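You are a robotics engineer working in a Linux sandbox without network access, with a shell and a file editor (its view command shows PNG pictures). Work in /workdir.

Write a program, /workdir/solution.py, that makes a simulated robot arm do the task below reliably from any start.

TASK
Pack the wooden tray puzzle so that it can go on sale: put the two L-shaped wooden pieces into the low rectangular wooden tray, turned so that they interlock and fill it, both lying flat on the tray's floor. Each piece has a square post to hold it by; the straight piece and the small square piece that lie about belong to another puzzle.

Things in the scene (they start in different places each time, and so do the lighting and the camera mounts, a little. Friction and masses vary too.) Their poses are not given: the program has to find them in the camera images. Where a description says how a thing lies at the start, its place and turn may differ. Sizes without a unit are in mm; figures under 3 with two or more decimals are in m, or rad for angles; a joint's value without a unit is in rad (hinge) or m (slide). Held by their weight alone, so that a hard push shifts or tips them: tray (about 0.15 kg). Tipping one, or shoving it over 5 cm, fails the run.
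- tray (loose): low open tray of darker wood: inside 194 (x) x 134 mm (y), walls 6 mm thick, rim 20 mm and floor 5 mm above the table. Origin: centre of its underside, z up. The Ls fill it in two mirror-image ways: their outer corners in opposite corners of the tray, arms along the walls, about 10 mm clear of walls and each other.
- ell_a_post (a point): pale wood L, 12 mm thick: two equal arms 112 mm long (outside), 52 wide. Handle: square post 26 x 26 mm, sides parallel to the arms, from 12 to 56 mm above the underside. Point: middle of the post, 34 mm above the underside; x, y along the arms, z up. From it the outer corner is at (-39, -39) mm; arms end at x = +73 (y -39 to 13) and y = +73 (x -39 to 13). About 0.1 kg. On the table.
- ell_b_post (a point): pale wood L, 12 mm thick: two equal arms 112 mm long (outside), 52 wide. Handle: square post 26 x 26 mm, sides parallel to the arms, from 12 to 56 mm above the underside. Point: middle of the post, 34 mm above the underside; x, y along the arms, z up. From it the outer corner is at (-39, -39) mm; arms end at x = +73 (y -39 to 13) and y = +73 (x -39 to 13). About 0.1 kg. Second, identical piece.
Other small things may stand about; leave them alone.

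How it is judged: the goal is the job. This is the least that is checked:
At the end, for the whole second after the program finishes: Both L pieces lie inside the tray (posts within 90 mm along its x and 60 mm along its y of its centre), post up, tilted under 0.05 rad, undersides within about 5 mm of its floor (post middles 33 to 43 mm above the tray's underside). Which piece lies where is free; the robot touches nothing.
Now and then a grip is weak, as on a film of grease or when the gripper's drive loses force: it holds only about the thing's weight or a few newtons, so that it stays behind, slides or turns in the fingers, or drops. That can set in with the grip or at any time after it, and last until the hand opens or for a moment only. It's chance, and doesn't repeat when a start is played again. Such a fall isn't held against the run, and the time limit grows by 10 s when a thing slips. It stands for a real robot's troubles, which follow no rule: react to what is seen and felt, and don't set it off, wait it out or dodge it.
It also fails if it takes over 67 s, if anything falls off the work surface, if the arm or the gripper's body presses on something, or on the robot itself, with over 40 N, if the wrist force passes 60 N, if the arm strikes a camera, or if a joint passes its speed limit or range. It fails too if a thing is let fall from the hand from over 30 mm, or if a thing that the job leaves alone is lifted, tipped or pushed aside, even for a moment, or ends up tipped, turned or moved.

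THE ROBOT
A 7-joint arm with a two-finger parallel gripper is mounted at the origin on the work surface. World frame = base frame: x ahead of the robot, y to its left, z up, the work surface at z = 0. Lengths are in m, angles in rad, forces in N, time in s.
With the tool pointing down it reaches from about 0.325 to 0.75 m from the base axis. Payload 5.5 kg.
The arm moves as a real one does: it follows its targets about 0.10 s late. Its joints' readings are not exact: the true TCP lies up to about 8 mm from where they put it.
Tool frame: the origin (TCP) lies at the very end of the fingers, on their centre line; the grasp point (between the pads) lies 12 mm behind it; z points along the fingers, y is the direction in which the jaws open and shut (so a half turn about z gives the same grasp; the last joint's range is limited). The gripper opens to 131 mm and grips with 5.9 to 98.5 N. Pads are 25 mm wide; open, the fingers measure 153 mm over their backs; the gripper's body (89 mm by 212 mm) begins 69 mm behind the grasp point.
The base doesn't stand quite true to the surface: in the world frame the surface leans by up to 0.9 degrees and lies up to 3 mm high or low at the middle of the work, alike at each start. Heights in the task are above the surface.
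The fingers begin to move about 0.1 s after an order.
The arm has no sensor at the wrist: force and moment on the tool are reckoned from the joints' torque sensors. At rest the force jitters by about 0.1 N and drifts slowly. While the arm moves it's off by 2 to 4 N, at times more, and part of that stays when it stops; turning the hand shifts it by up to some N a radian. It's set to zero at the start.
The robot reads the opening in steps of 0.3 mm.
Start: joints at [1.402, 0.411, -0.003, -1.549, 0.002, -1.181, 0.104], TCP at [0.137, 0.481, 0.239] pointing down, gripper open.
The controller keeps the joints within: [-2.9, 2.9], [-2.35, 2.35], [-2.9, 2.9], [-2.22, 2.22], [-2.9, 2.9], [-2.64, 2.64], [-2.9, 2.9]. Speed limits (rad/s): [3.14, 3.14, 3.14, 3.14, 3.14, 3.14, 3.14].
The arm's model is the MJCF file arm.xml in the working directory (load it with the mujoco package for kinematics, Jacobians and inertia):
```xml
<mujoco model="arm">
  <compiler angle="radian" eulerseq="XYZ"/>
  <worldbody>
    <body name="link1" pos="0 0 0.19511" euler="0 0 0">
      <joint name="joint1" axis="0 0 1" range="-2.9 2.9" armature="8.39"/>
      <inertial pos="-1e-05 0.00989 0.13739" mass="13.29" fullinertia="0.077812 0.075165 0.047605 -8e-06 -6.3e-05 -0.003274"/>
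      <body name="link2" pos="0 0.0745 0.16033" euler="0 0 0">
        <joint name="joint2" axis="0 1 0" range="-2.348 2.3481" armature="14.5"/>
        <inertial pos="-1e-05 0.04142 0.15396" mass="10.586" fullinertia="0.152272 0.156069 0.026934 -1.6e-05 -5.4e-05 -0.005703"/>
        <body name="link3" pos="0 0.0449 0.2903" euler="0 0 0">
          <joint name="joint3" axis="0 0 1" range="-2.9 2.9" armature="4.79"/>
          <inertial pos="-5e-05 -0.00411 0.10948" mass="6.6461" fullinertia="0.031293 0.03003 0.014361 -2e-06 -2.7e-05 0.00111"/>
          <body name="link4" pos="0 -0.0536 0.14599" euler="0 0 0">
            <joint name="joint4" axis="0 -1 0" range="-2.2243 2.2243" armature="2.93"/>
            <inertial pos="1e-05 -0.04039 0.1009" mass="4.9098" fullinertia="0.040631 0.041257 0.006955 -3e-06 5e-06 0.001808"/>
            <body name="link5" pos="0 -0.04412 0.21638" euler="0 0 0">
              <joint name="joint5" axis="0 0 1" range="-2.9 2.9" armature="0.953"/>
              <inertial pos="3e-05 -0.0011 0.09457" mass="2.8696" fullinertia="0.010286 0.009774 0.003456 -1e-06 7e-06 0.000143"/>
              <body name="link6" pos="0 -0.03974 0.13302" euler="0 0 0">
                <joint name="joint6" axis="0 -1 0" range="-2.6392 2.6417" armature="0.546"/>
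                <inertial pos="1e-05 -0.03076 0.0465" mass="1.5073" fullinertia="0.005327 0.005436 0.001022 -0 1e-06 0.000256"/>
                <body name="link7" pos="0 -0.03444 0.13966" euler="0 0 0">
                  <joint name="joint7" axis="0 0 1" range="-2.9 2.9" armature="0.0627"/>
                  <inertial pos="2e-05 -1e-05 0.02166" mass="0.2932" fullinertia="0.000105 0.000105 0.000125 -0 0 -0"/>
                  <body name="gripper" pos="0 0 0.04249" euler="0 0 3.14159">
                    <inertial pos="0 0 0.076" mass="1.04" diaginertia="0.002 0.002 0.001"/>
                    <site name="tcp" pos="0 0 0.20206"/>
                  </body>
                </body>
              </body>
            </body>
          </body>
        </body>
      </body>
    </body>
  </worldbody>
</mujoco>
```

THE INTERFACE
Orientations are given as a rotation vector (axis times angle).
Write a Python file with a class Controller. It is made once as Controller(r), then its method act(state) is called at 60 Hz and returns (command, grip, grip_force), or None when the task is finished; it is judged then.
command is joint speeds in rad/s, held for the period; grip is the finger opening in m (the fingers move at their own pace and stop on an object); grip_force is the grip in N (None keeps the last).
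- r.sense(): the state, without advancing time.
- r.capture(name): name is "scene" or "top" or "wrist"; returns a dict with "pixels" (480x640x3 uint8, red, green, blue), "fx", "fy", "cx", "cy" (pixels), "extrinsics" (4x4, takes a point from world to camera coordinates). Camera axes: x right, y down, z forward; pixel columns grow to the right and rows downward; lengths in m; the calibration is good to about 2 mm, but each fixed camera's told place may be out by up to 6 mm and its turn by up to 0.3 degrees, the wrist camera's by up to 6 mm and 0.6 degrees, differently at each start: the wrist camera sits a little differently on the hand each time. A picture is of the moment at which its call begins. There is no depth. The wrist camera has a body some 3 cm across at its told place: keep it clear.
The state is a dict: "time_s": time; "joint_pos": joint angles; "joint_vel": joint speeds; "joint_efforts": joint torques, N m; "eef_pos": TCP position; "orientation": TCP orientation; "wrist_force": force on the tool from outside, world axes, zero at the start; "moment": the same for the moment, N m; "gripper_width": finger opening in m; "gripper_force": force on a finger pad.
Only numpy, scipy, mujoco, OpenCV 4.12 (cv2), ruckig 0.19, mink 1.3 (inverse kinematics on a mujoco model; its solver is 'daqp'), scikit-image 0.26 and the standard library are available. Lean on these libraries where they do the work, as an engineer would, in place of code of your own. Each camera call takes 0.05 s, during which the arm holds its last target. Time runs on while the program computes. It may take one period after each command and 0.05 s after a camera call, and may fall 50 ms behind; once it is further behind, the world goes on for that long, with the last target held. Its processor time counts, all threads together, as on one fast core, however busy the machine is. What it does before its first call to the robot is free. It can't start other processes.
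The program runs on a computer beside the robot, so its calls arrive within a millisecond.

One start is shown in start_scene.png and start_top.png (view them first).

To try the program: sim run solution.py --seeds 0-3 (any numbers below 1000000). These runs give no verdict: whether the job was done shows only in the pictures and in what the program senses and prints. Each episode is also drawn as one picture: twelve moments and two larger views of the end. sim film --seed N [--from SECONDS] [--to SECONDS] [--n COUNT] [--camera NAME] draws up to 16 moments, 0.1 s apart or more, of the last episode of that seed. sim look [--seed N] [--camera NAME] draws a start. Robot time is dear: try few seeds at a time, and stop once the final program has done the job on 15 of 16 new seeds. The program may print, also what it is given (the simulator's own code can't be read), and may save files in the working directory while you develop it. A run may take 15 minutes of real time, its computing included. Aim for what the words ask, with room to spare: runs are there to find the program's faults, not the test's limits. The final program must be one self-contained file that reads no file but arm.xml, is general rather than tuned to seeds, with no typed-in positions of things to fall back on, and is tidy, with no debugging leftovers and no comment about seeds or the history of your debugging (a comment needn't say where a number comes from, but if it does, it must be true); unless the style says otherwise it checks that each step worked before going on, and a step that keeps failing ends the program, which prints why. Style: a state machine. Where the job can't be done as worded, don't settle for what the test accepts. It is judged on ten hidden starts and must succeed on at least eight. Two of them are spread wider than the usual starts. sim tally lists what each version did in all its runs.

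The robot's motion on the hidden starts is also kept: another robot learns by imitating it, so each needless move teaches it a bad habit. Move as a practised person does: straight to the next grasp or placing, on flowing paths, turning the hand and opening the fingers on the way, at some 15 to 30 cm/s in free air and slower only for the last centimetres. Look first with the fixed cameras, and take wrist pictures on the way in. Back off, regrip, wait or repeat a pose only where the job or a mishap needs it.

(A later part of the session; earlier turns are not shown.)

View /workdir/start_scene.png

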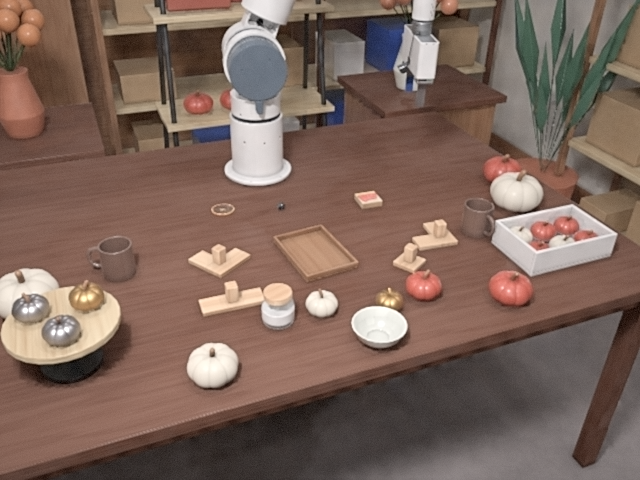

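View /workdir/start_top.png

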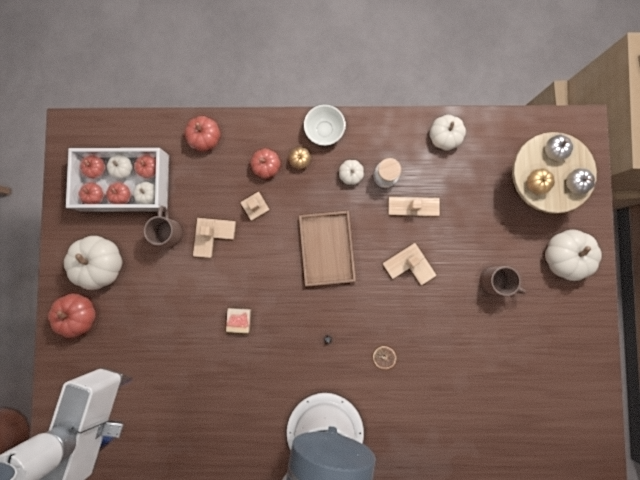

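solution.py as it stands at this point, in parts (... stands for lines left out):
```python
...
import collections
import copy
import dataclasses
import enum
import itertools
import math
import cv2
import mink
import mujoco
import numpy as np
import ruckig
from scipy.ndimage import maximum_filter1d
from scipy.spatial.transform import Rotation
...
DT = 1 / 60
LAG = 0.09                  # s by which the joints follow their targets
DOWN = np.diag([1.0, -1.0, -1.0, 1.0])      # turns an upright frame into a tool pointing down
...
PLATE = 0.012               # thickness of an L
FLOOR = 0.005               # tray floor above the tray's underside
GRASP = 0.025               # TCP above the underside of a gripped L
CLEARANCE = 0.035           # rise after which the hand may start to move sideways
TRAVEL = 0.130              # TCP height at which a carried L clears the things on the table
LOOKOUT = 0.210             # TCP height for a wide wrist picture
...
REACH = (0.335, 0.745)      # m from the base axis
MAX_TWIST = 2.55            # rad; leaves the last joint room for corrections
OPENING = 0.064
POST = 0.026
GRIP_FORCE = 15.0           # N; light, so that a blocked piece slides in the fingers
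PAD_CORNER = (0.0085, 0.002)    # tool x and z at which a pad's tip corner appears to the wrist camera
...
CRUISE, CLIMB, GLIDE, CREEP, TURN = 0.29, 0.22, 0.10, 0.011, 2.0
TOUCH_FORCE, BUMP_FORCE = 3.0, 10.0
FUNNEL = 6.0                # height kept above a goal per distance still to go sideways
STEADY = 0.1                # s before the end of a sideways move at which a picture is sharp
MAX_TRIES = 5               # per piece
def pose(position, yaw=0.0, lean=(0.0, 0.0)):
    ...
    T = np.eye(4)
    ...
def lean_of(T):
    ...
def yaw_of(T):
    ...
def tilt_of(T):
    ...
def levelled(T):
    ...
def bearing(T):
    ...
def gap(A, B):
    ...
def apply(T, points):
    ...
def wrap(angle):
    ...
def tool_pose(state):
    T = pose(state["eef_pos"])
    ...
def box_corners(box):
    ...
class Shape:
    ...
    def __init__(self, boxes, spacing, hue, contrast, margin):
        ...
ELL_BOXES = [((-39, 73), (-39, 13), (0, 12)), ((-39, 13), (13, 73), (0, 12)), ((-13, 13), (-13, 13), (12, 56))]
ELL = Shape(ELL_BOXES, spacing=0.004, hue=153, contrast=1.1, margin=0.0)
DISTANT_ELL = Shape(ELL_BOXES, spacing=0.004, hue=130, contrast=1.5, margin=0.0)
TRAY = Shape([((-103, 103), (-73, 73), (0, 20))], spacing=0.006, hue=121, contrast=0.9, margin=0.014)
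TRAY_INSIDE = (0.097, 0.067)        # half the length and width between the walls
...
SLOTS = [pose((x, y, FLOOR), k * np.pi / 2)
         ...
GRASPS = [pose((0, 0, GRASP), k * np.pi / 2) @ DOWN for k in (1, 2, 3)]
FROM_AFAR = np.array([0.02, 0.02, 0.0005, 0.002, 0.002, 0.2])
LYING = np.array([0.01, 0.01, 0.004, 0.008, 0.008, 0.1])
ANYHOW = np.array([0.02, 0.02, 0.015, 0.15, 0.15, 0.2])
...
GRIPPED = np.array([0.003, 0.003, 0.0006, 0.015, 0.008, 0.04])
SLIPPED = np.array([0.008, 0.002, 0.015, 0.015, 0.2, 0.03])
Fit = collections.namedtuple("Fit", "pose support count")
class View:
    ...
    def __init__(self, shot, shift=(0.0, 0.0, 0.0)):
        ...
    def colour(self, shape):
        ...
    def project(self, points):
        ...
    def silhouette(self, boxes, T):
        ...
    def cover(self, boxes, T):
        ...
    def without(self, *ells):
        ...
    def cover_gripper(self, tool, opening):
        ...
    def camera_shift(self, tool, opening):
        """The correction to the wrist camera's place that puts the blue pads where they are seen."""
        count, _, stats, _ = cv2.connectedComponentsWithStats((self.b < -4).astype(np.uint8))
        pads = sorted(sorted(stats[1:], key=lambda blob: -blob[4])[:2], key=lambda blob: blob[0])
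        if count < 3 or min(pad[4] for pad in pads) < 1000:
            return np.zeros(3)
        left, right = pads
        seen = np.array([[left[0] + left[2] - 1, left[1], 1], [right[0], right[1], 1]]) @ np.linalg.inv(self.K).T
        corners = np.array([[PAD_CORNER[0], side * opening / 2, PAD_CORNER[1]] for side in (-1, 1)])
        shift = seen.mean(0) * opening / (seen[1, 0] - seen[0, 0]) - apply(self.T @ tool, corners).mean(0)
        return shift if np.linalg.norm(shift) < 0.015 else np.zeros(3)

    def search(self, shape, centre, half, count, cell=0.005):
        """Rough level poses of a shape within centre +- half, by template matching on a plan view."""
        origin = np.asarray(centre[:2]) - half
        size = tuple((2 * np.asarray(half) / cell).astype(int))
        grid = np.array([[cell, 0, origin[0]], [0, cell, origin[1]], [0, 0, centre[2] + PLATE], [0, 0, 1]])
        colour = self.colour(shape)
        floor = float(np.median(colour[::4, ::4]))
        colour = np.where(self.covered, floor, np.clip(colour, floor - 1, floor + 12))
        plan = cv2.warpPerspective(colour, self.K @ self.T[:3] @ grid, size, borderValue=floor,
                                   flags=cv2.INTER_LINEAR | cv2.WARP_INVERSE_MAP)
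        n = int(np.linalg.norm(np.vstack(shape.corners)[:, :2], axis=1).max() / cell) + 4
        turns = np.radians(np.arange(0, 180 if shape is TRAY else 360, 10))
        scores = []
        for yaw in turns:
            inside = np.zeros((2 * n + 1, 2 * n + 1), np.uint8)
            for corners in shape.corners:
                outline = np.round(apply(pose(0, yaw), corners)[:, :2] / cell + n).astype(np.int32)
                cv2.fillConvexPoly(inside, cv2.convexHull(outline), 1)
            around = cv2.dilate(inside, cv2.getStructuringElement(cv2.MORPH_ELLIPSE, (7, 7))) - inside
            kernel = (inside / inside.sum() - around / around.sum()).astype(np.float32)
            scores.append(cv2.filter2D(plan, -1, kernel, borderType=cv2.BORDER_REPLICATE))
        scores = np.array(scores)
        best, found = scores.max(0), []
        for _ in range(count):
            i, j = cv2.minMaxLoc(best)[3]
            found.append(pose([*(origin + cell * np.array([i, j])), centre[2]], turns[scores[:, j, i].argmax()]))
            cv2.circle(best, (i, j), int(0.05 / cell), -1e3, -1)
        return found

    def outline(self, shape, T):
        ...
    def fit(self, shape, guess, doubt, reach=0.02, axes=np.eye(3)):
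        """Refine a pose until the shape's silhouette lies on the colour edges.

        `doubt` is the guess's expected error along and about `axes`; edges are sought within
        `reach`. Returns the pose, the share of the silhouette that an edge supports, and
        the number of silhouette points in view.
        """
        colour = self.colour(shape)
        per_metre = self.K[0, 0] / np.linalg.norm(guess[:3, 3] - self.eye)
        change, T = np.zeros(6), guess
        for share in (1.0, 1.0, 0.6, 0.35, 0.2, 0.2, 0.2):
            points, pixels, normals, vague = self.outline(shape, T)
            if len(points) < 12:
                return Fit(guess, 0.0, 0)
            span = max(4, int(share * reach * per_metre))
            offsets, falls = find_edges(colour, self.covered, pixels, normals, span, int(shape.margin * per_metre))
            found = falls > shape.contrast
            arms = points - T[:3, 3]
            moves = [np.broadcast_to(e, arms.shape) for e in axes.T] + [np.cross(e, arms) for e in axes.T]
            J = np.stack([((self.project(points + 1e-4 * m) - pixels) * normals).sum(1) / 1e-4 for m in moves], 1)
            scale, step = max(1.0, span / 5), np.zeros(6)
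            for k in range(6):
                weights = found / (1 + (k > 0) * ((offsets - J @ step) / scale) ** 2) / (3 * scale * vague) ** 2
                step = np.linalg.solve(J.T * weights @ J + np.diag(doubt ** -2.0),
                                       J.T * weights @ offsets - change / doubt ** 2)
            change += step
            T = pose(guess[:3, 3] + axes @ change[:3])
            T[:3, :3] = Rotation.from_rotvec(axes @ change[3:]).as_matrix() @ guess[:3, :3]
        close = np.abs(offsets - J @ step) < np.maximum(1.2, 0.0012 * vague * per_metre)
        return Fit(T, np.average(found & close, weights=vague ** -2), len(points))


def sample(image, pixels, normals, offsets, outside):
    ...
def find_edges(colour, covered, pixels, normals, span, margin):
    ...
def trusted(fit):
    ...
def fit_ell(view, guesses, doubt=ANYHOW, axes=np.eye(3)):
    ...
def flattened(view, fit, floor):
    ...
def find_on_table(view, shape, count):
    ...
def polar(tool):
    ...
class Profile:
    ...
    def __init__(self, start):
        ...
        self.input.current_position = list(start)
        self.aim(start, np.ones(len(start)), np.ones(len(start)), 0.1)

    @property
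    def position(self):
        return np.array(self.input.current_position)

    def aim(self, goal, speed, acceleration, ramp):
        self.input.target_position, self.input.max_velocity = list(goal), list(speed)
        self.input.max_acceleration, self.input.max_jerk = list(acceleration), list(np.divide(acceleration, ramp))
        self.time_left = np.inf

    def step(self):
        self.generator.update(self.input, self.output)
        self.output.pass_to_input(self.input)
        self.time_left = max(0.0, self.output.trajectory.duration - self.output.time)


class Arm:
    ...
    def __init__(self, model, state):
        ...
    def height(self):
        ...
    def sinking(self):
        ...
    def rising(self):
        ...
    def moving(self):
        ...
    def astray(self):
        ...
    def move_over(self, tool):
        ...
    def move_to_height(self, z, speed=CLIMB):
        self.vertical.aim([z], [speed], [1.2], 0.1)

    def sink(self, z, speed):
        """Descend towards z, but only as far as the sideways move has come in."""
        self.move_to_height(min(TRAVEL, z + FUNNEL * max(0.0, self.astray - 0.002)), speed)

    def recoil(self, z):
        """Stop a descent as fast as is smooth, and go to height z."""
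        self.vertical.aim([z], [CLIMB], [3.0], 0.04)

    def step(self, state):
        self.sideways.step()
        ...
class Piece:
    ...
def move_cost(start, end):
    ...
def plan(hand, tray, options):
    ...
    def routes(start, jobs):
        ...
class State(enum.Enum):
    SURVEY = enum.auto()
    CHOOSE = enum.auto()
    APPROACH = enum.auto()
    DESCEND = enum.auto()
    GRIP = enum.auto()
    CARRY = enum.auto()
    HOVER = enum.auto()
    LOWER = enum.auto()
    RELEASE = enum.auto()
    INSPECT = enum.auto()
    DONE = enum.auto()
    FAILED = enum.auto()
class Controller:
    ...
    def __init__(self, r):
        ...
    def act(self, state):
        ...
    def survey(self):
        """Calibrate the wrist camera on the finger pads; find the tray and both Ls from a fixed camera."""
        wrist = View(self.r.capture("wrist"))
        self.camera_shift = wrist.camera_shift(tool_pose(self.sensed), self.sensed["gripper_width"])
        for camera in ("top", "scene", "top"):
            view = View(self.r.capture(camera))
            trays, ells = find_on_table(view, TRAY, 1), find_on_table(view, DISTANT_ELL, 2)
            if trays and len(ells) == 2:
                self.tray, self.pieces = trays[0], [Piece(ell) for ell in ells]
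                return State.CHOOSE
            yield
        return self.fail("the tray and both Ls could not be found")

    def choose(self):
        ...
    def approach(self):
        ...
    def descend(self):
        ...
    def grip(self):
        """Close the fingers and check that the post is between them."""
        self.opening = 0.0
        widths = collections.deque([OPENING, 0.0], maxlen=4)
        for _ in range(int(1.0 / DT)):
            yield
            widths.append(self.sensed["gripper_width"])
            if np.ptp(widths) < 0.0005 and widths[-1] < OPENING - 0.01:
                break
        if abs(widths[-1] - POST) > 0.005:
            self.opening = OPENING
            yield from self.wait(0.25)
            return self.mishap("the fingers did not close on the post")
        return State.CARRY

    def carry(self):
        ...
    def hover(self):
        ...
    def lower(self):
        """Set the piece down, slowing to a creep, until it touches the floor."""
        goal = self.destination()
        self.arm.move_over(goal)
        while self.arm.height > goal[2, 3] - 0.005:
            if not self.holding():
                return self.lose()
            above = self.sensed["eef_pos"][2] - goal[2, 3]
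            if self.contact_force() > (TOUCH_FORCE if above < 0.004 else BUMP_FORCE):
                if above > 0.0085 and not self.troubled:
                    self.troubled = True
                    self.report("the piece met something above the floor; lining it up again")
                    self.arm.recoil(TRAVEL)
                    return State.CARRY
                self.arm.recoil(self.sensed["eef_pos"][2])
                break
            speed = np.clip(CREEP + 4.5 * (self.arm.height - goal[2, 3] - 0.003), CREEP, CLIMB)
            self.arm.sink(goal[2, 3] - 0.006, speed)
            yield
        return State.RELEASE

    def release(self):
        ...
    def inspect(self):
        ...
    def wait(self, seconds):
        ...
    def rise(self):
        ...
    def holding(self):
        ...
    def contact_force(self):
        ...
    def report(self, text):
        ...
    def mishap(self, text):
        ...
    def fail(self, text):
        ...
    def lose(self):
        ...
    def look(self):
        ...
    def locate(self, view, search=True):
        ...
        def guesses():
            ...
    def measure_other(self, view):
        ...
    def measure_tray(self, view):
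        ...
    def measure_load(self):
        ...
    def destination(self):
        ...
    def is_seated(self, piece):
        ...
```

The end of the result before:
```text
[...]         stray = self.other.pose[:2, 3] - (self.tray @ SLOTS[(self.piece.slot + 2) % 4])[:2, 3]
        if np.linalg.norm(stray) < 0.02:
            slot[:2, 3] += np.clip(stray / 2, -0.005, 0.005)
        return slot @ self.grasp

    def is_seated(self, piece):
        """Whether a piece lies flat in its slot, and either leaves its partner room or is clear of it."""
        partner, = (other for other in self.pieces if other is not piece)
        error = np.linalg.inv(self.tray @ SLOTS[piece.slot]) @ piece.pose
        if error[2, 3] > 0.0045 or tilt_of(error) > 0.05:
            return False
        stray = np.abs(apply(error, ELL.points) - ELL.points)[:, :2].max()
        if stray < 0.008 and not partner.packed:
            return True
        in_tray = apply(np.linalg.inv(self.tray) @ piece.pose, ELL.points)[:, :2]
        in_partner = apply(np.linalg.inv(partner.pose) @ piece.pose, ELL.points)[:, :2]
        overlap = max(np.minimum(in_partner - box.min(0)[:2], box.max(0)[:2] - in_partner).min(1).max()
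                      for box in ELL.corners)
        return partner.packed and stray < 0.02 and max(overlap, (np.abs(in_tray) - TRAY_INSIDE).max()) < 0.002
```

```bash
cd /workdir; python - <<'E'
s=open('solution.py').read()
def rep(a,b):
    global s
    assert s.count(a)==1,(s.count(a),a)
    s=s.replace(a,b)
rep('''    def aim(self, goal, speed, acceleration, ramp):
''','''    def aim(self, goal, speed, acceleration, ramp):
        """Go to goal and stop there; the acceleration takes `ramp` seconds to build up."""
        self.input.control_interface = ruckig.ControlInterface.Position
        self.input.target_velocity = [0.0] * len(goal)
''')
rep('''    def step(self):
        self.generator''','''    def run_at(self, velocity):
        self.input.control_interface = ruckig.ControlInterface.Velocity
        self.input.target_velocity = list(velocity)

    def step(self):
        self.generator''')
rep('''    def recoil(''','''    def ease_down(self, z):
        """Like sink, but slow down so as to reach z at a creep, and creep on."""
        margin = FUNNEL * max(0.0, self.astray - 0.002)
        speed = CREEP + 4.0 * (self.height - z - margin - 0.004)
        self.vertical.run_at([-np.clip(speed, 0.0 if margin else CREEP, CLIMB)])

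    def recoil(''')
rep('''                self.arm.recoil(self.sensed["eef_pos"][2])
                break
            speed = np.clip(CREEP + 4.5 * (self.arm.height - goal[2, 3] - 0.003), CREEP, CLIMB)
            self.arm.sink(goal[2, 3] - 0.006, speed)
            yield
''','''                break
            self.arm.ease_down(goal[2, 3])
            yield
        self.arm.recoil(self.sensed["eef_pos"][2])
''')
rep("collections.deque([OPENING, 0.0], maxlen=4)","collections.deque(maxlen=4)")
rep('''        """The correction to the wrist camera's place that puts the blue pads where they are seen."""''','''        """The correction to the wrist camera's place that puts the blue pads where they are seen, or None."""''')
rep('''        count, _, stats, _ = cv2.connectedComponentsWithStats((self.b < -4).astype(np.uint8))
        pads = sorted(sorted(stats[1:], key=lambda blob: -blob[4])[:2], key=lambda blob: blob[0])
        if count < 3 or min(pad[4] for pad in pads) < 1000:
            return np.zeros(3)
        left, right = pads
        seen = np.array([[left[0] + left[2] - 1, left[1], 1], [right[0], right[1], 1]]) @ np.linalg.inv(self.K).T
''','''        blobs = cv2.connectedComponentsWithStats((self.b < -4).astype(np.uint8))[2][1:]
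        pads = sorted(blobs[blobs[:, cv2.CC_STAT_AREA] > 1000].tolist())
        if len(pads) != 2:
            return None
        (left, left_top, left_width, _, _), (right, right_top, _, _, _) = pads
        seen = np.array([[left + left_width - 1, left_top, 1], [right, right_top, 1]]) @ np.linalg.inv(self.K).T
''')
rep("< 0.015 else np.zeros(3)","< 0.015 else None")
rep('''        self.camera_shift = wrist.camera_shift(tool_pose(self.sensed), self.sensed["gripper_width"])
''','''        shift = wrist.camera_shift(tool_pose(self.sensed), self.sensed["gripper_width"])
        if shift is None:
            self.report("the finger pads are not clear; using the wrist camera's told place")
        else:
            self.camera_shift = shift
''')
rep("            scale, step = max","            # Gauss-Newton step, reweighted so that stray edges count for little.\n            scale, step = max")
rep("        floor = float(np.median(colour[::4, ::4]))\n        colour = np.where(self.covered, floor, np.clip(colour, floor - 1, floor + 12))","        table = float(np.median(colour[::4, ::4]))\n        colour = np.where(self.covered, table, np.clip(colour, table - 1, table + 12))")
rep("borderValue=floor","borderValue=table")
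open('solution.py','w').write(s)
E
sed -n 312,560p solution.py; cat solution.py hook.py > dev.py; sim run dev.py --seeds 26-27 | grep -v -e drawn -e printed | tee o.txt; python - <<'E'
import pickle,numpy as np,re
D=pickle.load(open('/workdir/data/r_%s.pkl'%re.findall(r'log (\d+)',open('/workdir/o.txt').read())[0],'rb'))
z=np.array([x[2][2,3] for x in D['ticks'] if 'LOWER' in x[4]][:75]); print((np.diff(z)*6000).round(1),(z*1e3).round())
E
```

```text
def trusted(fit):
    return fit.support >= 0.7 and fit.count >= 24


def fit_ell(view, guesses, doubt=ANYHOW, axes=np.eye(3)):
    """The trusted fit of an L with the most support from a series of guesses, or None."""
    best = None
    for guess in guesses:
        for reach in (0.008, 0.02):
            fit = view.fit(ELL, guess, doubt, reach, axes)
            if trusted(fit) and (best is None or fit.support * fit.count > best.support * best.count):
                best = fit
                if fit.support > 0.9 and fit.count >= 50:
                    return best
    return best


def flattened(view, fit, floor):
    """An L's pose, refitted as lying flat unless that fits badly or the L is propped above floor.

    A silhouette shows height better than it shows a small tilt.
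    """
    flat = view.fit(ELL, levelled(fit.pose), LYING, reach=0.004)
    propped = flat.pose[2, 3] > floor + 0.0035 and tilt_of(fit.pose) > 0.06
    return fit.pose if propped or flat.support < fit.support - 0.2 else levelled(flat.pose)


def find_on_table(view, shape, count):
    """The poses of up to count things of a shape anywhere within the arm's reach."""
    guesses = view.search(shape, (0.52, 0.0, 0.0), (0.36, 0.6), count + 5)
    found = []
    for fit in sorted((view.fit(shape, guess, FROM_AFAR) for guess in guesses), key=lambda f: -f.support):
        if trusted(fit) and all(gap(fit.pose, other) > 0.04 for other in found):
            found.append(fit.pose)
    return found[:count]


# ---------------------------------------------------------------- motion

def polar(tool):
    """Radius, bearing, twist about the vertical relative to the bearing, and lean of a tool pose."""
    upright = tool @ DOWN
    return np.array([np.hypot(*tool[:2, 3]), bearing(tool), wrap(yaw_of(upright) - bearing(tool)), *lean_of(upright)])


class Profile:
    """A jerk-limited move of some coordinates whose goal may change on the way."""

    def __init__(self, start):
        self.generator = ruckig.Ruckig(len(start), DT)
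        self.input, self.output = ruckig.InputParameter(len(start)), ruckig.OutputParameter(len(start))
        self.input.synchronization = ruckig.Synchronization.Phase
        self.input.current_position = list(start)
        self.aim(start, np.ones(len(start)), np.ones(len(start)), 0.1)

    @property
    def position(self):
        return np.array(self.input.current_position)

    def aim(self, goal, speed, acceleration, ramp):
        """Go to goal and stop there; the acceleration takes `ramp` seconds to build up."""
        self.input.control_interface = ruckig.ControlInterface.Position
        self.input.target_velocity = [0.0] * len(goal)
        self.input.target_position, self.input.max_velocity = list(goal), list(speed)
        self.input.max_acceleration, self.input.max_jerk = list(acceleration), list(np.divide(acceleration, ramp))
        self.time_left = np.inf

    def run_at(self, velocity):
        self.input.control_interface = ruckig.ControlInterface.Velocity
        self.input.target_velocity = list(velocity)

    def step(self):
        self.generator.update(self.input, self.output)
        self.output.pass_to_input(self.input)
        self.time_left = max(0.0, self.output.trajectory.duration - self.output.time)


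class Arm:
    """Moves the tool along a sideways profile (arcs about the base) and an independent vertical one."""

    def __init__(self, model, state):
        start = np.array(state["joint_pos"])
        model.joint("joint4").range[1] = -0.2       # never quite straighten the elbow
        self.config = mink.Configuration(model, start)
        self.task = mink.FrameTask("tcp", "site", position_cost=1.0, orientation_cost=0.15)
        self.posture = mink.PostureTask(model, cost=np.array([0, 0, 0.03, 0, 0, 0, 0]), gain=0.02)
        self.posture.set_target(np.zeros(7))
        self.limits = [mink.ConfigurationLimit(model, gain=0.3, min_distance_from_limits=0.025),
                       mink.VelocityLimit(model, {f"joint{i + 1}": 2.5 for i in range(7)})]
        self.T = self.config.get_transform_frame_to_world("tcp", "site").as_matrix()
        self.sideways, self.vertical = Profile(polar(self.T)), Profile([self.T[2, 3]])
        self.sent = collections.deque([(state["time_s"], start)], maxlen=12)
        self.offset, self.ticks = np.zeros(7), 0

    @property
    def height(self):
        return self.vertical.position[0]

    @property
    def sinking(self):
        return self.vertical.input.current_velocity[0] < -CREEP

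    @property
    def rising(self):
        return self.vertical.input.target_position[0] > self.height + 0.01

    @property
    def moving(self):
        return max(self.sideways.time_left, self.vertical.time_left) > 0

    @property
    def astray(self):
        """About how far, in m, the edge of a held piece still has to go sideways."""
        here = self.sideways.position
        left = self.sideways.input.target_position - here
        return np.hypot(left[0], left[1] * here[0]) + 0.06 * np.hypot(left[1] + left[2], np.linalg.norm(left[3:]))

    def move_over(self, tool):
        now, goal = self.sideways.position, polar(tool)
        radius = (now[0] + goal[0]) / 2
        way = np.abs(goal - now)[:2] * [1, radius]
        share = np.maximum(way / max(np.linalg.norm(way), 0.05), 0.45) / [1, max(now[0], goal[0])]
        self.sideways.aim(goal, [*(CRUISE * share), TURN, 0.6, 0.6], [0.9, 0.9 / radius, 6.0, 3.0, 3.0], 0.15)

    def move_to_height(self, z, speed=CLIMB):
        self.vertical.aim([z], [speed], [1.2], 0.1)

    def sink(self, z, speed):
        """Descend towards z, but only as far as the sideways move has come in."""
        self.move_to_height(min(TRAVEL, z + FUNNEL * max(0.0, self.astray - 0.002)), speed)

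    def ease_down(self, z):
        """Like sink, but slow down so as to reach z at a creep, and creep on."""
        margin = FUNNEL * max(0.0, self.astray - 0.002)
        speed = CREEP + 4.0 * (self.height - z - margin - 0.004)
        self.vertical.run_at([-np.clip(speed, 0.0 if margin else CREEP, CLIMB)])

    def recoil(self, z):
        """Stop a descent as fast as is smooth, and go to height z."""
        self.vertical.aim([z], [CLIMB], [3.0], 0.04)

    def step(self, state):
        self.sideways.step()
        self.vertical.step()
        radius, angle, twist, *lean = self.sideways.position
        self.T = pose([radius * np.cos(angle), radius * np.sin(angle), self.height], angle + twist, lean) @ DOWN
        self.task.set_target(mink.SE3.from_matrix(self.T))
        speeds = mink.solve_ik(self.config, [self.task, self.posture], DT, "daqp", damping=1e-5, limits=self.limits)
        self.config.integrate_inplace(speeds, DT)

        # The joints settle a little off their targets: average that offset and take it out.
        times, targets = map(np.array, zip(*self.sent))
        due = np.array([np.interp(state["time_s"] - LAG, times, column) for column in targets.T])
        self.ticks += 1
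        self.offset += min(0.03, 2 / self.ticks) * (state["joint_pos"] - due - self.offset)
        target = self.config.q - self.offset
        self.sent.append((state["time_s"] + DT, target))
        return (target - targets[-1]) / DT


# ---------------------------------------------------------------- planning

@dataclasses.dataclass(eq=False)
class Piece:
    pose: np.ndarray
    slot: int = 0
    packed: bool = False
    tries: int = 0


def move_cost(start, end):
    """About the time of a sideways move between polar poses, with penalties near the arm's limits."""
    way = np.hypot(end[0] - start[0], (end[1] - start[1]) * (end[0] + start[0]) / 2) / CRUISE
    turn = abs(end[2] - start[2]) / TURN
    beyond = max(0.0, REACH[0] - end[0], end[0] - REACH[1])
    return max(way, turn) + 0.3 * turn + 200 * beyond + 100 * (abs(end[2]) > MAX_TWIST)


def plan(hand, tray, options):
    """The first (piece, slot, grasp) of the quickest option, each a series of (piece, slot) jobs."""
    def routes(start, jobs):
        if not jobs:
            yield 0.0, None
            return
        (piece, slot), rest = jobs[0], jobs[1:]
        for grasp in range(len(GRASPS)):
            pick, place = picks[piece][grasp], places[slot][grasp]
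            later = min(cost for cost, _ in routes(place, rest))
            yield move_cost(start, pick) + move_cost(pick, place) + later, (piece, slot, grasp)

    picks = {piece: [polar(piece.pose @ grasp) for grasp in GRASPS] for piece, _ in options[0]}
    places = [[polar(tray @ slot @ grasp) for grasp in GRASPS] for slot in SLOTS]
    return min((route for jobs in options for route in routes(hand, jobs)), key=lambda route: route[0])[1]


# ---------------------------------------------------------------- state machine

class State(enum.Enum):
    SURVEY = enum.auto()
    CHOOSE = enum.auto()
    APPROACH = enum.auto()
    DESCEND = enum.auto()
    GRIP = enum.auto()
    CARRY = enum.auto()
    HOVER = enum.auto()
    LOWER = enum.auto()
    RELEASE = enum.auto()
    INSPECT = enum.auto()
    DONE = enum.auto()
    FAILED = enum.auto()


class Controller:
    """Each state is a generator that yields once per control period and returns the next state."""

    def __init__(self, r):
        self.r = r
        self.model = mujoco.MjModel.from_xml_path("arm.xml")
        cv2.cvtColor(np.zeros((1, 1, 3), np.float32), cv2.COLOR_RGB2Lab)    # builds OpenCV's colour tables
        self.handlers = {
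            State.SURVEY: self.survey, State.CHOOSE: self.choose, State.APPROACH: self.approach,
            State.DESCEND: self.descend, State.GRIP: self.grip, State.CARRY: self.carry,
            State.HOVER: self.hover, State.LOWER: self.lower, State.RELEASE: self.release,
            State.INSPECT: self.inspect,
        }
        self.state, self.running = State.SURVEY, self.survey()
        self.arm = self.sensed = None
        self.opening = None
        self.camera_shift = np.zeros(3)
        self.frames_matched = False
        self.tray, self.pieces = None, []
        self.piece = self.other = None      # the piece being worked on, and its partner
        self.grasp = None                   # tool pose in the piece's frame
        self.troubled = False               # whether something has gone wrong in this try
        self.push = collections.deque(maxlen=30)

    def act(self, state):
        self.sensed = state
        self.push.append(state["wrist_force"][2])
        if self.arm is None:
            self.arm, self.opening = Arm(self.model, state), state["gripper_width"]
        while self.state in self.handlers:
            try:
                next(self.running)
                return self.arm.step(self.sensed), self.opening, GRIP_FORCE
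            except StopIteration as finished:
                self.state = finished.value
                if self.state in self.handlers:
                    self.running = self.handlers[self.state]()
seed 26: ran (15.89 s, 0.14 s of it while the program computed)
  peaks (forces smoothed over 0.04 s; joint_speed as a share of its limit): {'wrist_N': 18.27, 'joint_speed': 0.3}
     5.5 load True [-0.2  1.3 25.3] yaw90.3 lean[ 0.1 -0. ] dtray [ 1.3 -1.9 -1.7] [('L', 0.91, 67), ('T', 0.98, 66)]
     6.8 touch dz -0.3 F 5.7
     7.0 seated True [-3.6 -1.  -2.8] yaw-0.1 lean[-0.  0.]
     12.2 load True [ 0.4  1.1 25. ] yaw-89.7 lean[0. 0.] dtray [-2.5  3.2 -2.9] [('L', 1.0, 38), ('T', 1.0, 63)]
     13.6 touch dz 0.8 F 10.5
       other [(0.94, 70), (0.94, 71)]
     14.5 seated True [ 1.1 -1.7  0.5] yaw-0.3 lean[-0.  0.]
     14.5 seated True [-3.1 -2.  -0.4] yaw-0.2 lean[-0.  0.]
    Both pieces lie in the tray.
    log 3432006885
seed 27: ran (14.71 s, 0.14 s of it while the program computed)
  peaks (forces smoothed over 0.04 s; joint_speed as a share of its limit): {'wrist_N': 13.66, 'joint_speed': 0.37}
     5.5 load True [-0.8 -2.9 24.9] yaw-90.4 lean[0.  0.1] dtray [1.2 1.5 0.2] [('L', 1.0, 51), ('T', 1.0, 36)]
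     6.8 touch dz -0.2 F 4.3
     7.0 seated True [-0.5 -2.1 -0.2] yaw-0.1 lean[-0.  0.]
     11.0 load True [ 1.   1.7 25.1] yaw90.1 lean[ 0.  -0.1] dtray [-0.1 -1.   0.1] [('L', 1.0, 45), ('T', 1.0, 32)]
     12.4 touch dz -0.4 F 12.5
       other [(1.0, 78), (0.96, 78)]
     13.3 seated True [ 1.1  2.  -0.8] yaw0.1 lean[-0.  0.]
     13.3 seated True [-0.4 -3.1  0.5] yaw-0.2 lean[-0.  0.]
    Both pieces lie in the tray.
    log 2408035183
2 run
[-10.7 -12.  -13.7 -15.6 -17.5 -19.1 -20.3 -21.2 -21.8 -22.  -22.  -22.
 -21.9 -21.7 -21.1 -20.3 -19.1 -17.7 -16.4 -15.2 -13.9 -12.8 -11.7 -10.6
  -9.7  -8.8  -8.   -7.3  -6.7  -6.1  -5.6  -5.2  -4.8  -4.4  -4.1  -3.8
  -3.5  -3.2  -3.   -2.8  -2.6  -2.4  -2.2  -2.1  -1.9  -1.8  -1.7  -1.6
  -1.5  -1.4  -1.3  -1.2  -1.1  -1.1  -1.1  -1.1  -1.1  -1.1  -1.1  -1.1
  -1.1  -1.1  -1.1  -1.1  -1.1  -1.1  -1.1  -1.1  -1.1  -1.1  -1.1  -1.1
  -1.1  -1.1] [122. 121. 119. 116. 114. 111. 108. 104. 101.  97.  93.  90.  86.  82.
  79.  75.  72.  69.  66.  63.  61.  58.  56.  54.  52.  51.  49.  48.
  47.  46.  45.  44.  43.  42.  41.  41.  40.  39.  39.  38.  38.  37.
  37.  37.  36.  36.  36.  35.  35.  35.  35.  34.  34.  34.  34.  34.
  34.  33.  33.  33.  33.  33.  32.  32.  32.  32.  32.  32.  31.  31.
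  31.  31.  31.  30.  30.]
```

```bash
cd /workdir; python - <<'E'
import ruckig; print(ruckig.RuckigError, ruckig.Synchronization.No)
s=open('solution.py').read()
a='''        self.generator.update(self.input, self.output)
'''
assert a in s
s=s.replace(a,'''        try:
            self.generator.update(self.input, self.output)
        except ruckig.RuckigError:      # no common timing was found: let each coordinate keep its own
            self.input.synchronization = ruckig.Synchronization.No
            self.generator.update(self.input, self.output)
''')
s=s.replace("        self.input.synchronization = ruckig.Synchronization.Phase\n","")
s=s.replace("        self.input.target_velocity = [0.0] * len(goal)\n","        self.input.synchronization = ruckig.Synchronization.Phase\n        self.input.target_velocity = [0.0] * len(goal)\n")
open('solution.py','w').write(s)
E
sim run solution.py --seeds 100-107 | tee f1.txt | grep -v -e drawn -e printed; sim run solution.py --seeds 108-115 | tee f2.txt | grep -v -e drawn -e printed
cat > ends.py <<'E'
import cv2,re,sys,numpy as np
o=[]
for f in sys.argv[1:]:
  for s,p in re.findall(r'seed (\d+) drawn, picture: (\S+)',open(f).read()):
    x=cv2.resize(cv2.imread(p)[675:1040,:600],(480,292),interpolation=cv2.INTER_AREA); cv2.putText(x,s,(420,20),0,.7,(0,255,255),2); o.append(x)
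while len(o)%4:o.append(o[0]*0)
cv2.imwrite('m.png',np.vstack([np.hstack(o[i:i+4]) for i in range(0,len(o),4)]))
E
python ends.py f1.txt f2.txt
```

View /workdir/m.png

```text
seed 100: ran (17.19 s, 0.14 s of it while the program computed)
  peaks (forces smoothed over 0.04 s; joint_speed as a share of its limit): {'wrist_N': 17.28, 'joint_speed': 0.49}
    5.8 s, CARRY: the piece has shifted in the fingers
    Both pieces lie in the tray.
seed 101: ran (15.33 s, 0.15 s of it while the program computed)
  peaks (forces smoothed over 0.04 s; joint_speed as a share of its limit): {'wrist_N': 10.26, 'joint_speed': 0.4}
    Both pieces lie in the tray.
seed 102: ran (14.51 s, 0.16 s of it while the program computed)
  peaks (forces smoothed over 0.04 s; joint_speed as a share of its limit): {'wrist_N': 13.78, 'joint_speed': 0.49}
    Both pieces lie in the tray.
seed 103: ran (15.89 s, 0.14 s of it while the program computed)
  peaks (forces smoothed over 0.04 s; joint_speed as a share of its limit): {'wrist_N': 15.04, 'joint_speed': 0.21}
    Both pieces lie in the tray.
seed 104: ran (15.7 s, 0.15 s of it while the program computed)
  peaks (forces smoothed over 0.04 s; joint_speed as a share of its limit): {'wrist_N': 8.79, 'joint_speed': 0.32}
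    Both pieces lie in the tray.
seed 105: ran (14.81 s, 0.14 s of it while the program computed)
  peaks (forces smoothed over 0.04 s; joint_speed as a share of its limit): {'wrist_N': 8.41, 'joint_speed': 0.63}
    5.3 s, CARRY: the piece has shifted in the fingers
    Both pieces lie in the tray.
seed 106: ran (17.13 s, 0.15 s of it while the program computed)
  peaks (forces smoothed over 0.04 s; joint_speed as a share of its limit): {'wrist_N': 10.71, 'joint_speed': 0.2}
    Both pieces lie in the tray.
seed 107: ran (16.42 s, 0.16 s of it while the program computed)
  peaks (forces smoothed over 0.04 s; joint_speed as a share of its limit): {'wrist_N': 7.61, 'joint_speed': 0.23}
    9.4 s, CARRY: the piece slipped out of the fingers
    Both pieces lie in the tray.
8 run
seed 108: ran (19.22 s, 0.15 s of it while the program computed)
  peaks (forces smoothed over 0.04 s; joint_speed as a share of its limit): {'wrist_N': 7.89, 'joint_speed': 0.3}
    7.7 s, CARRY: the piece has shifted in the fingers
    Both pieces lie in the tray.
seed 109: ran (16.12 s, 0.16 s of it while the program computed)
  peaks (forces smoothed over 0.04 s; joint_speed as a share of its limit): {'wrist_N': 11.07, 'joint_speed': 0.57}
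    Both pieces lie in the tray.
seed 110: ran (15.54 s, 0.16 s of it while the program computed)
  peaks (forces smoothed over 0.04 s; joint_speed as a share of its limit): {'wrist_N': 6.85, 'joint_speed': 0.26}
    Both pieces lie in the tray.
seed 111: ran (13.58 s, 0.15 s of it while the program computed)
  peaks (forces smoothed over 0.04 s; joint_speed as a share of its limit): {'wrist_N': 7.37, 'joint_speed': 0.41}
    Both pieces lie in the tray.
seed 112: ran (16.51 s, 0.12 s of it while the program computed)
  peaks (forces smoothed over 0.04 s; joint_speed as a share of its limit): {'wrist_N': 6.19, 'joint_speed': 0.49}
    6.3 s, CARRY: the piece has shifted in the fingers
    Both pieces lie in the tray.
seed 113: ran (16.6 s, 0.13 s of it while the program computed)
  peaks (forces smoothed over 0.04 s; joint_speed as a share of its limit): {'wrist_N': 12.92, 'joint_speed': 0.23}
    Both pieces lie in the tray.
seed 114: ran (14.82 s, 0.16 s of it while the program computed)
  peaks (forces smoothed over 0.04 s; joint_speed as a share of its limit): {'wrist_N': 9.98, 'joint_speed': 0.23}
    Both pieces lie in the tray.
seed 115: ran (15.87 s, 0.14 s of it while the program computed)
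  peaks (forces smoothed over 0.04 s; joint_speed as a share of its limit): {'wrist_N': 13.02, 'joint_speed': 0.19}
    Both pieces lie in the tray.
8 run
Traceback (most recent call last):
  File "<stdin>", line 1, in <module>
ImportError: libstdc++.so.6: cannot open shared object file: No such file or directory
```

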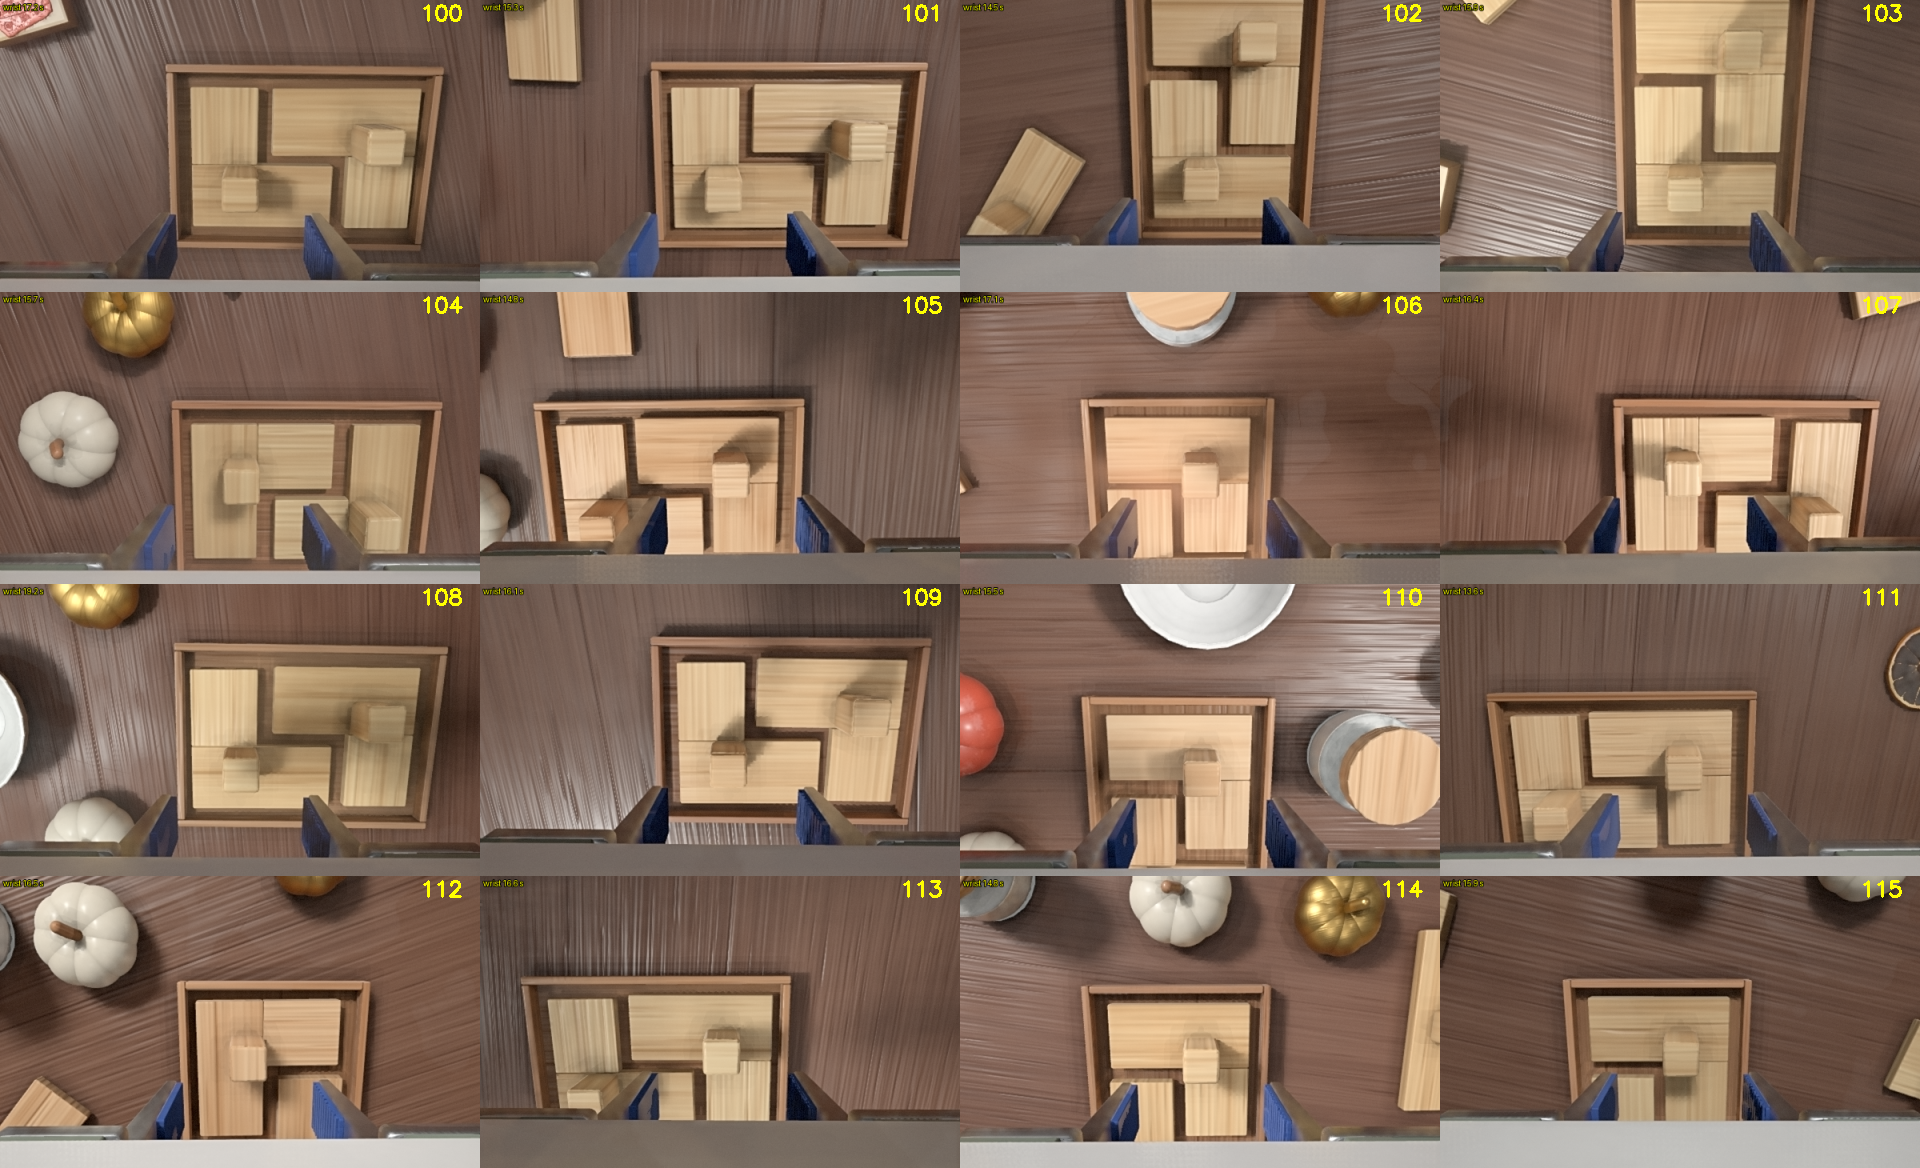

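```bash
cd /workdir; cat > fuzz.py <<'E'
from solution import *
import pickle,glob
st=pickle.load(open(glob.glob('data/s0_*')[0],'rb'))['st']
m=mujoco.MjModel.from_xml_path('arm.xml'); a=Arm(m,st); rg=np.random.default_rng(0); err=0;N=6000
for n in range(N):
    r,t=rg.uniform(.33,.75),rg.uniform(-.9,.9); G=pose([r*np.cos(t),r*np.sin(t),0],t+rg.uniform(-2.5,2.5),rg.normal(0,.1,2)*(n%5==0))
    try:
        a.move_over(G@DOWN); a.move_to_height(TRAVEL)
        while a.sideways.time_left>STEADY:
            if not a.rising: a.sink(.03,GLIDE)
            a.sideways.step(); a.vertical.step()
        a.move_over(G@pose(rg.normal(0,.004,3),rg.normal(0,.01),rg.normal(0,.003,2))@DOWN)
        for i in range(rg.integers(20,80)):
            a.ease_down(.03) if n%2 else a.sink(.03,CLIMB)
            a.sideways.step(); a.vertical.step()
        a.recoil(a.height+.001)
        for i in range(10): a.sideways.step(); a.vertical.step()
    except Exception as e: err+=1; a=Arm(m,st)
print('errors',err,'of',N)
E
python fuzz.py
python - <<'E'
import subprocess,re,cv2,numpy as np
o=[]
for s,p in re.findall(r'seed (\d+) drawn, picture: (\S+)',open('/workdir/f1.txt').read()+open('/workdir/f2.txt').read()):
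    q=subprocess.run(['sim','look','--seed',s,'--camera','top'],capture_output=True,text=True).stdout.split()[-1]
    a=cv2.cvtColor(cv2.resize(cv2.imread(q),(600,450),interpolation=cv2.INTER_AREA),cv2.COLOR_BGR2GRAY); b=cv2.cvtColor(cv2.imread(p)[675:1125,600:],cv2.COLOR_BGR2GRAY)
    x=np.dstack([b,b,a])[80:370,60:540].copy(); cv2.putText(x,s,(5,280),0,.7,(0,255,255),2); o.append(x)
cv2.imwrite('/workdir/m.png',np.vstack([np.hstack(o[i:i+4]) for i in range(0,16,4)]))
E
sim tally solution.py | tail -12; grep -c RuckigError solution.py
```

View /workdir/m.png

```text
errors 0 of 6000
version 1, probe0.py: 12 runs, on seeds 0-11; peak wrist force 0 N, highest fall 0 mm, largest shift of a thing to be left alone 0 mm
version 2, dev.py: 3 runs, on seeds 1-3; peak wrist force 63 N, highest fall 2 mm, largest shift of a thing to be left alone 0 mm
version 3, dev.py: 4 runs, on seeds 0-3; peak wrist force 28 N, highest fall 0 mm, largest shift of a thing to be left alone 0 mm
version 4, dev.py: 6 runs, on seeds 4-9; peak wrist force 23 N, highest fall 0 mm, largest shift of a thing to be left alone 0 mm
version 5, dev.py: 6 runs, on seeds 10-15; peak wrist force 24 N, highest fall 1 mm, largest shift of a thing to be left alone 0 mm
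version 6, dev.py: 4 runs, on seeds 0,11-12,15; peak wrist force 29 N, highest fall 0 mm, largest shift of a thing to be left alone 0 mm
version 7, dev.py: 8 runs, on seeds 11,15-21; peak wrist force 24 N, highest fall 0 mm, largest shift of a thing to be left alone 0 mm
version 8, devb.py: 2 runs, on seeds 22-23; peak wrist force 28 N, highest fall 0 mm, largest shift of a thing to be left alone 0 mm
version 9, devd.py: 2 runs, on seeds 24-25; peak wrist force 20 N, highest fall 70 mm, largest shift of a thing to be left alone 0 mm
version 10, dev.py: 2 runs, on seeds 26-27; peak wrist force 18 N, highest fall 0 mm, largest shift of a thing to be left alone 0 mm
version 11, solution.py as it stands: 16 runs, on seeds 100-115; peak wrist force 17 N, highest fall 0 mm, largest shift of a thing to be left alone 0 mm
0
```

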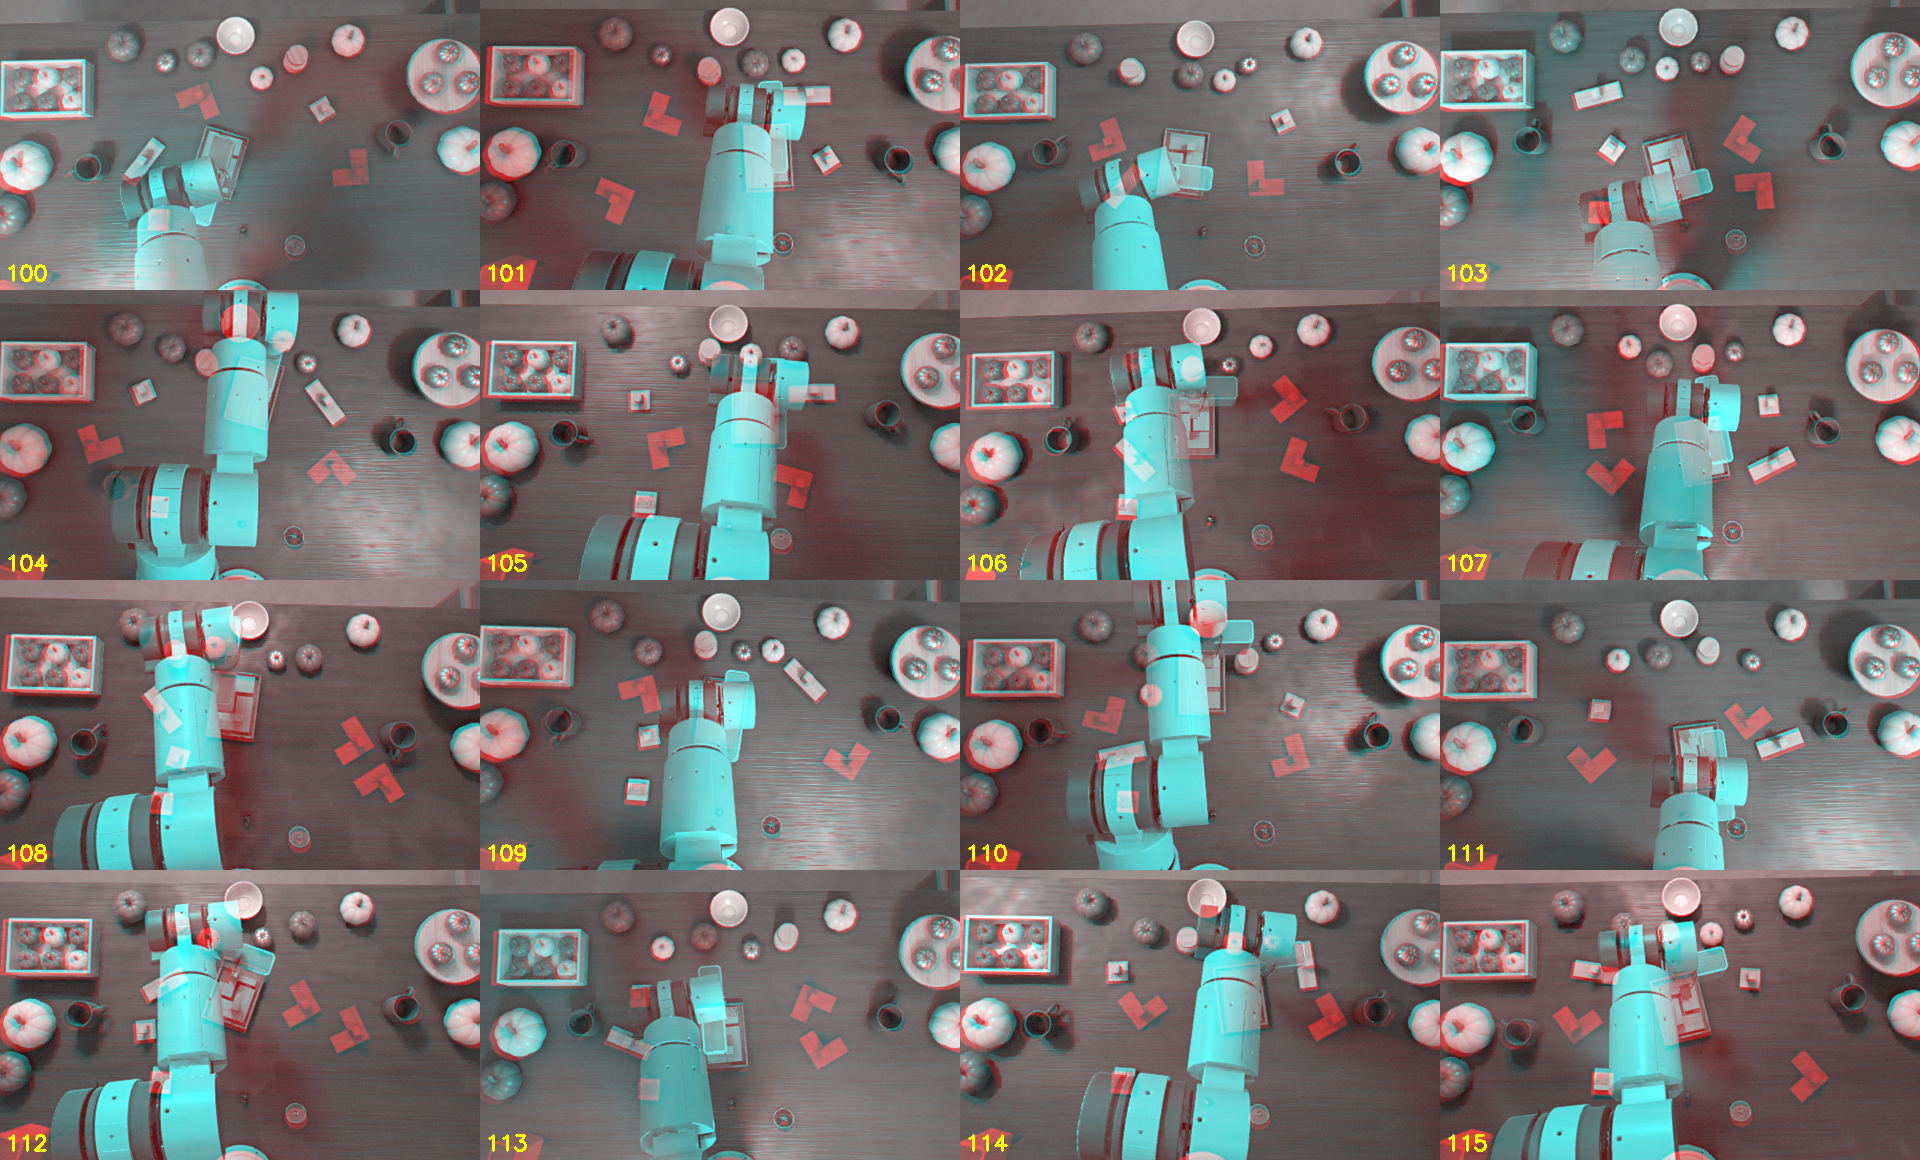

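```bash
cd /workdir; mkdir -p scratch; mv data v*.py t[0-9].py dev*.py inj_*.py hook.py part1.py probe0.py fuzz.py ends.py f?.txt o.txt m*.png scratch/; rm -rf __pycache__; ls; sim tally | tail -1; grep -n -i -E "seed|debug|open\(" solution.py
```

```text
arm.xml
pics
scratch
solution.py
start_scene.png
start_top.png
version 11, solution.py as it stands: 16 runs, on seeds 100-115; peak wrist force 17 N, highest fall 0 mm, largest shift of a thing to be left alone 0 mm
```

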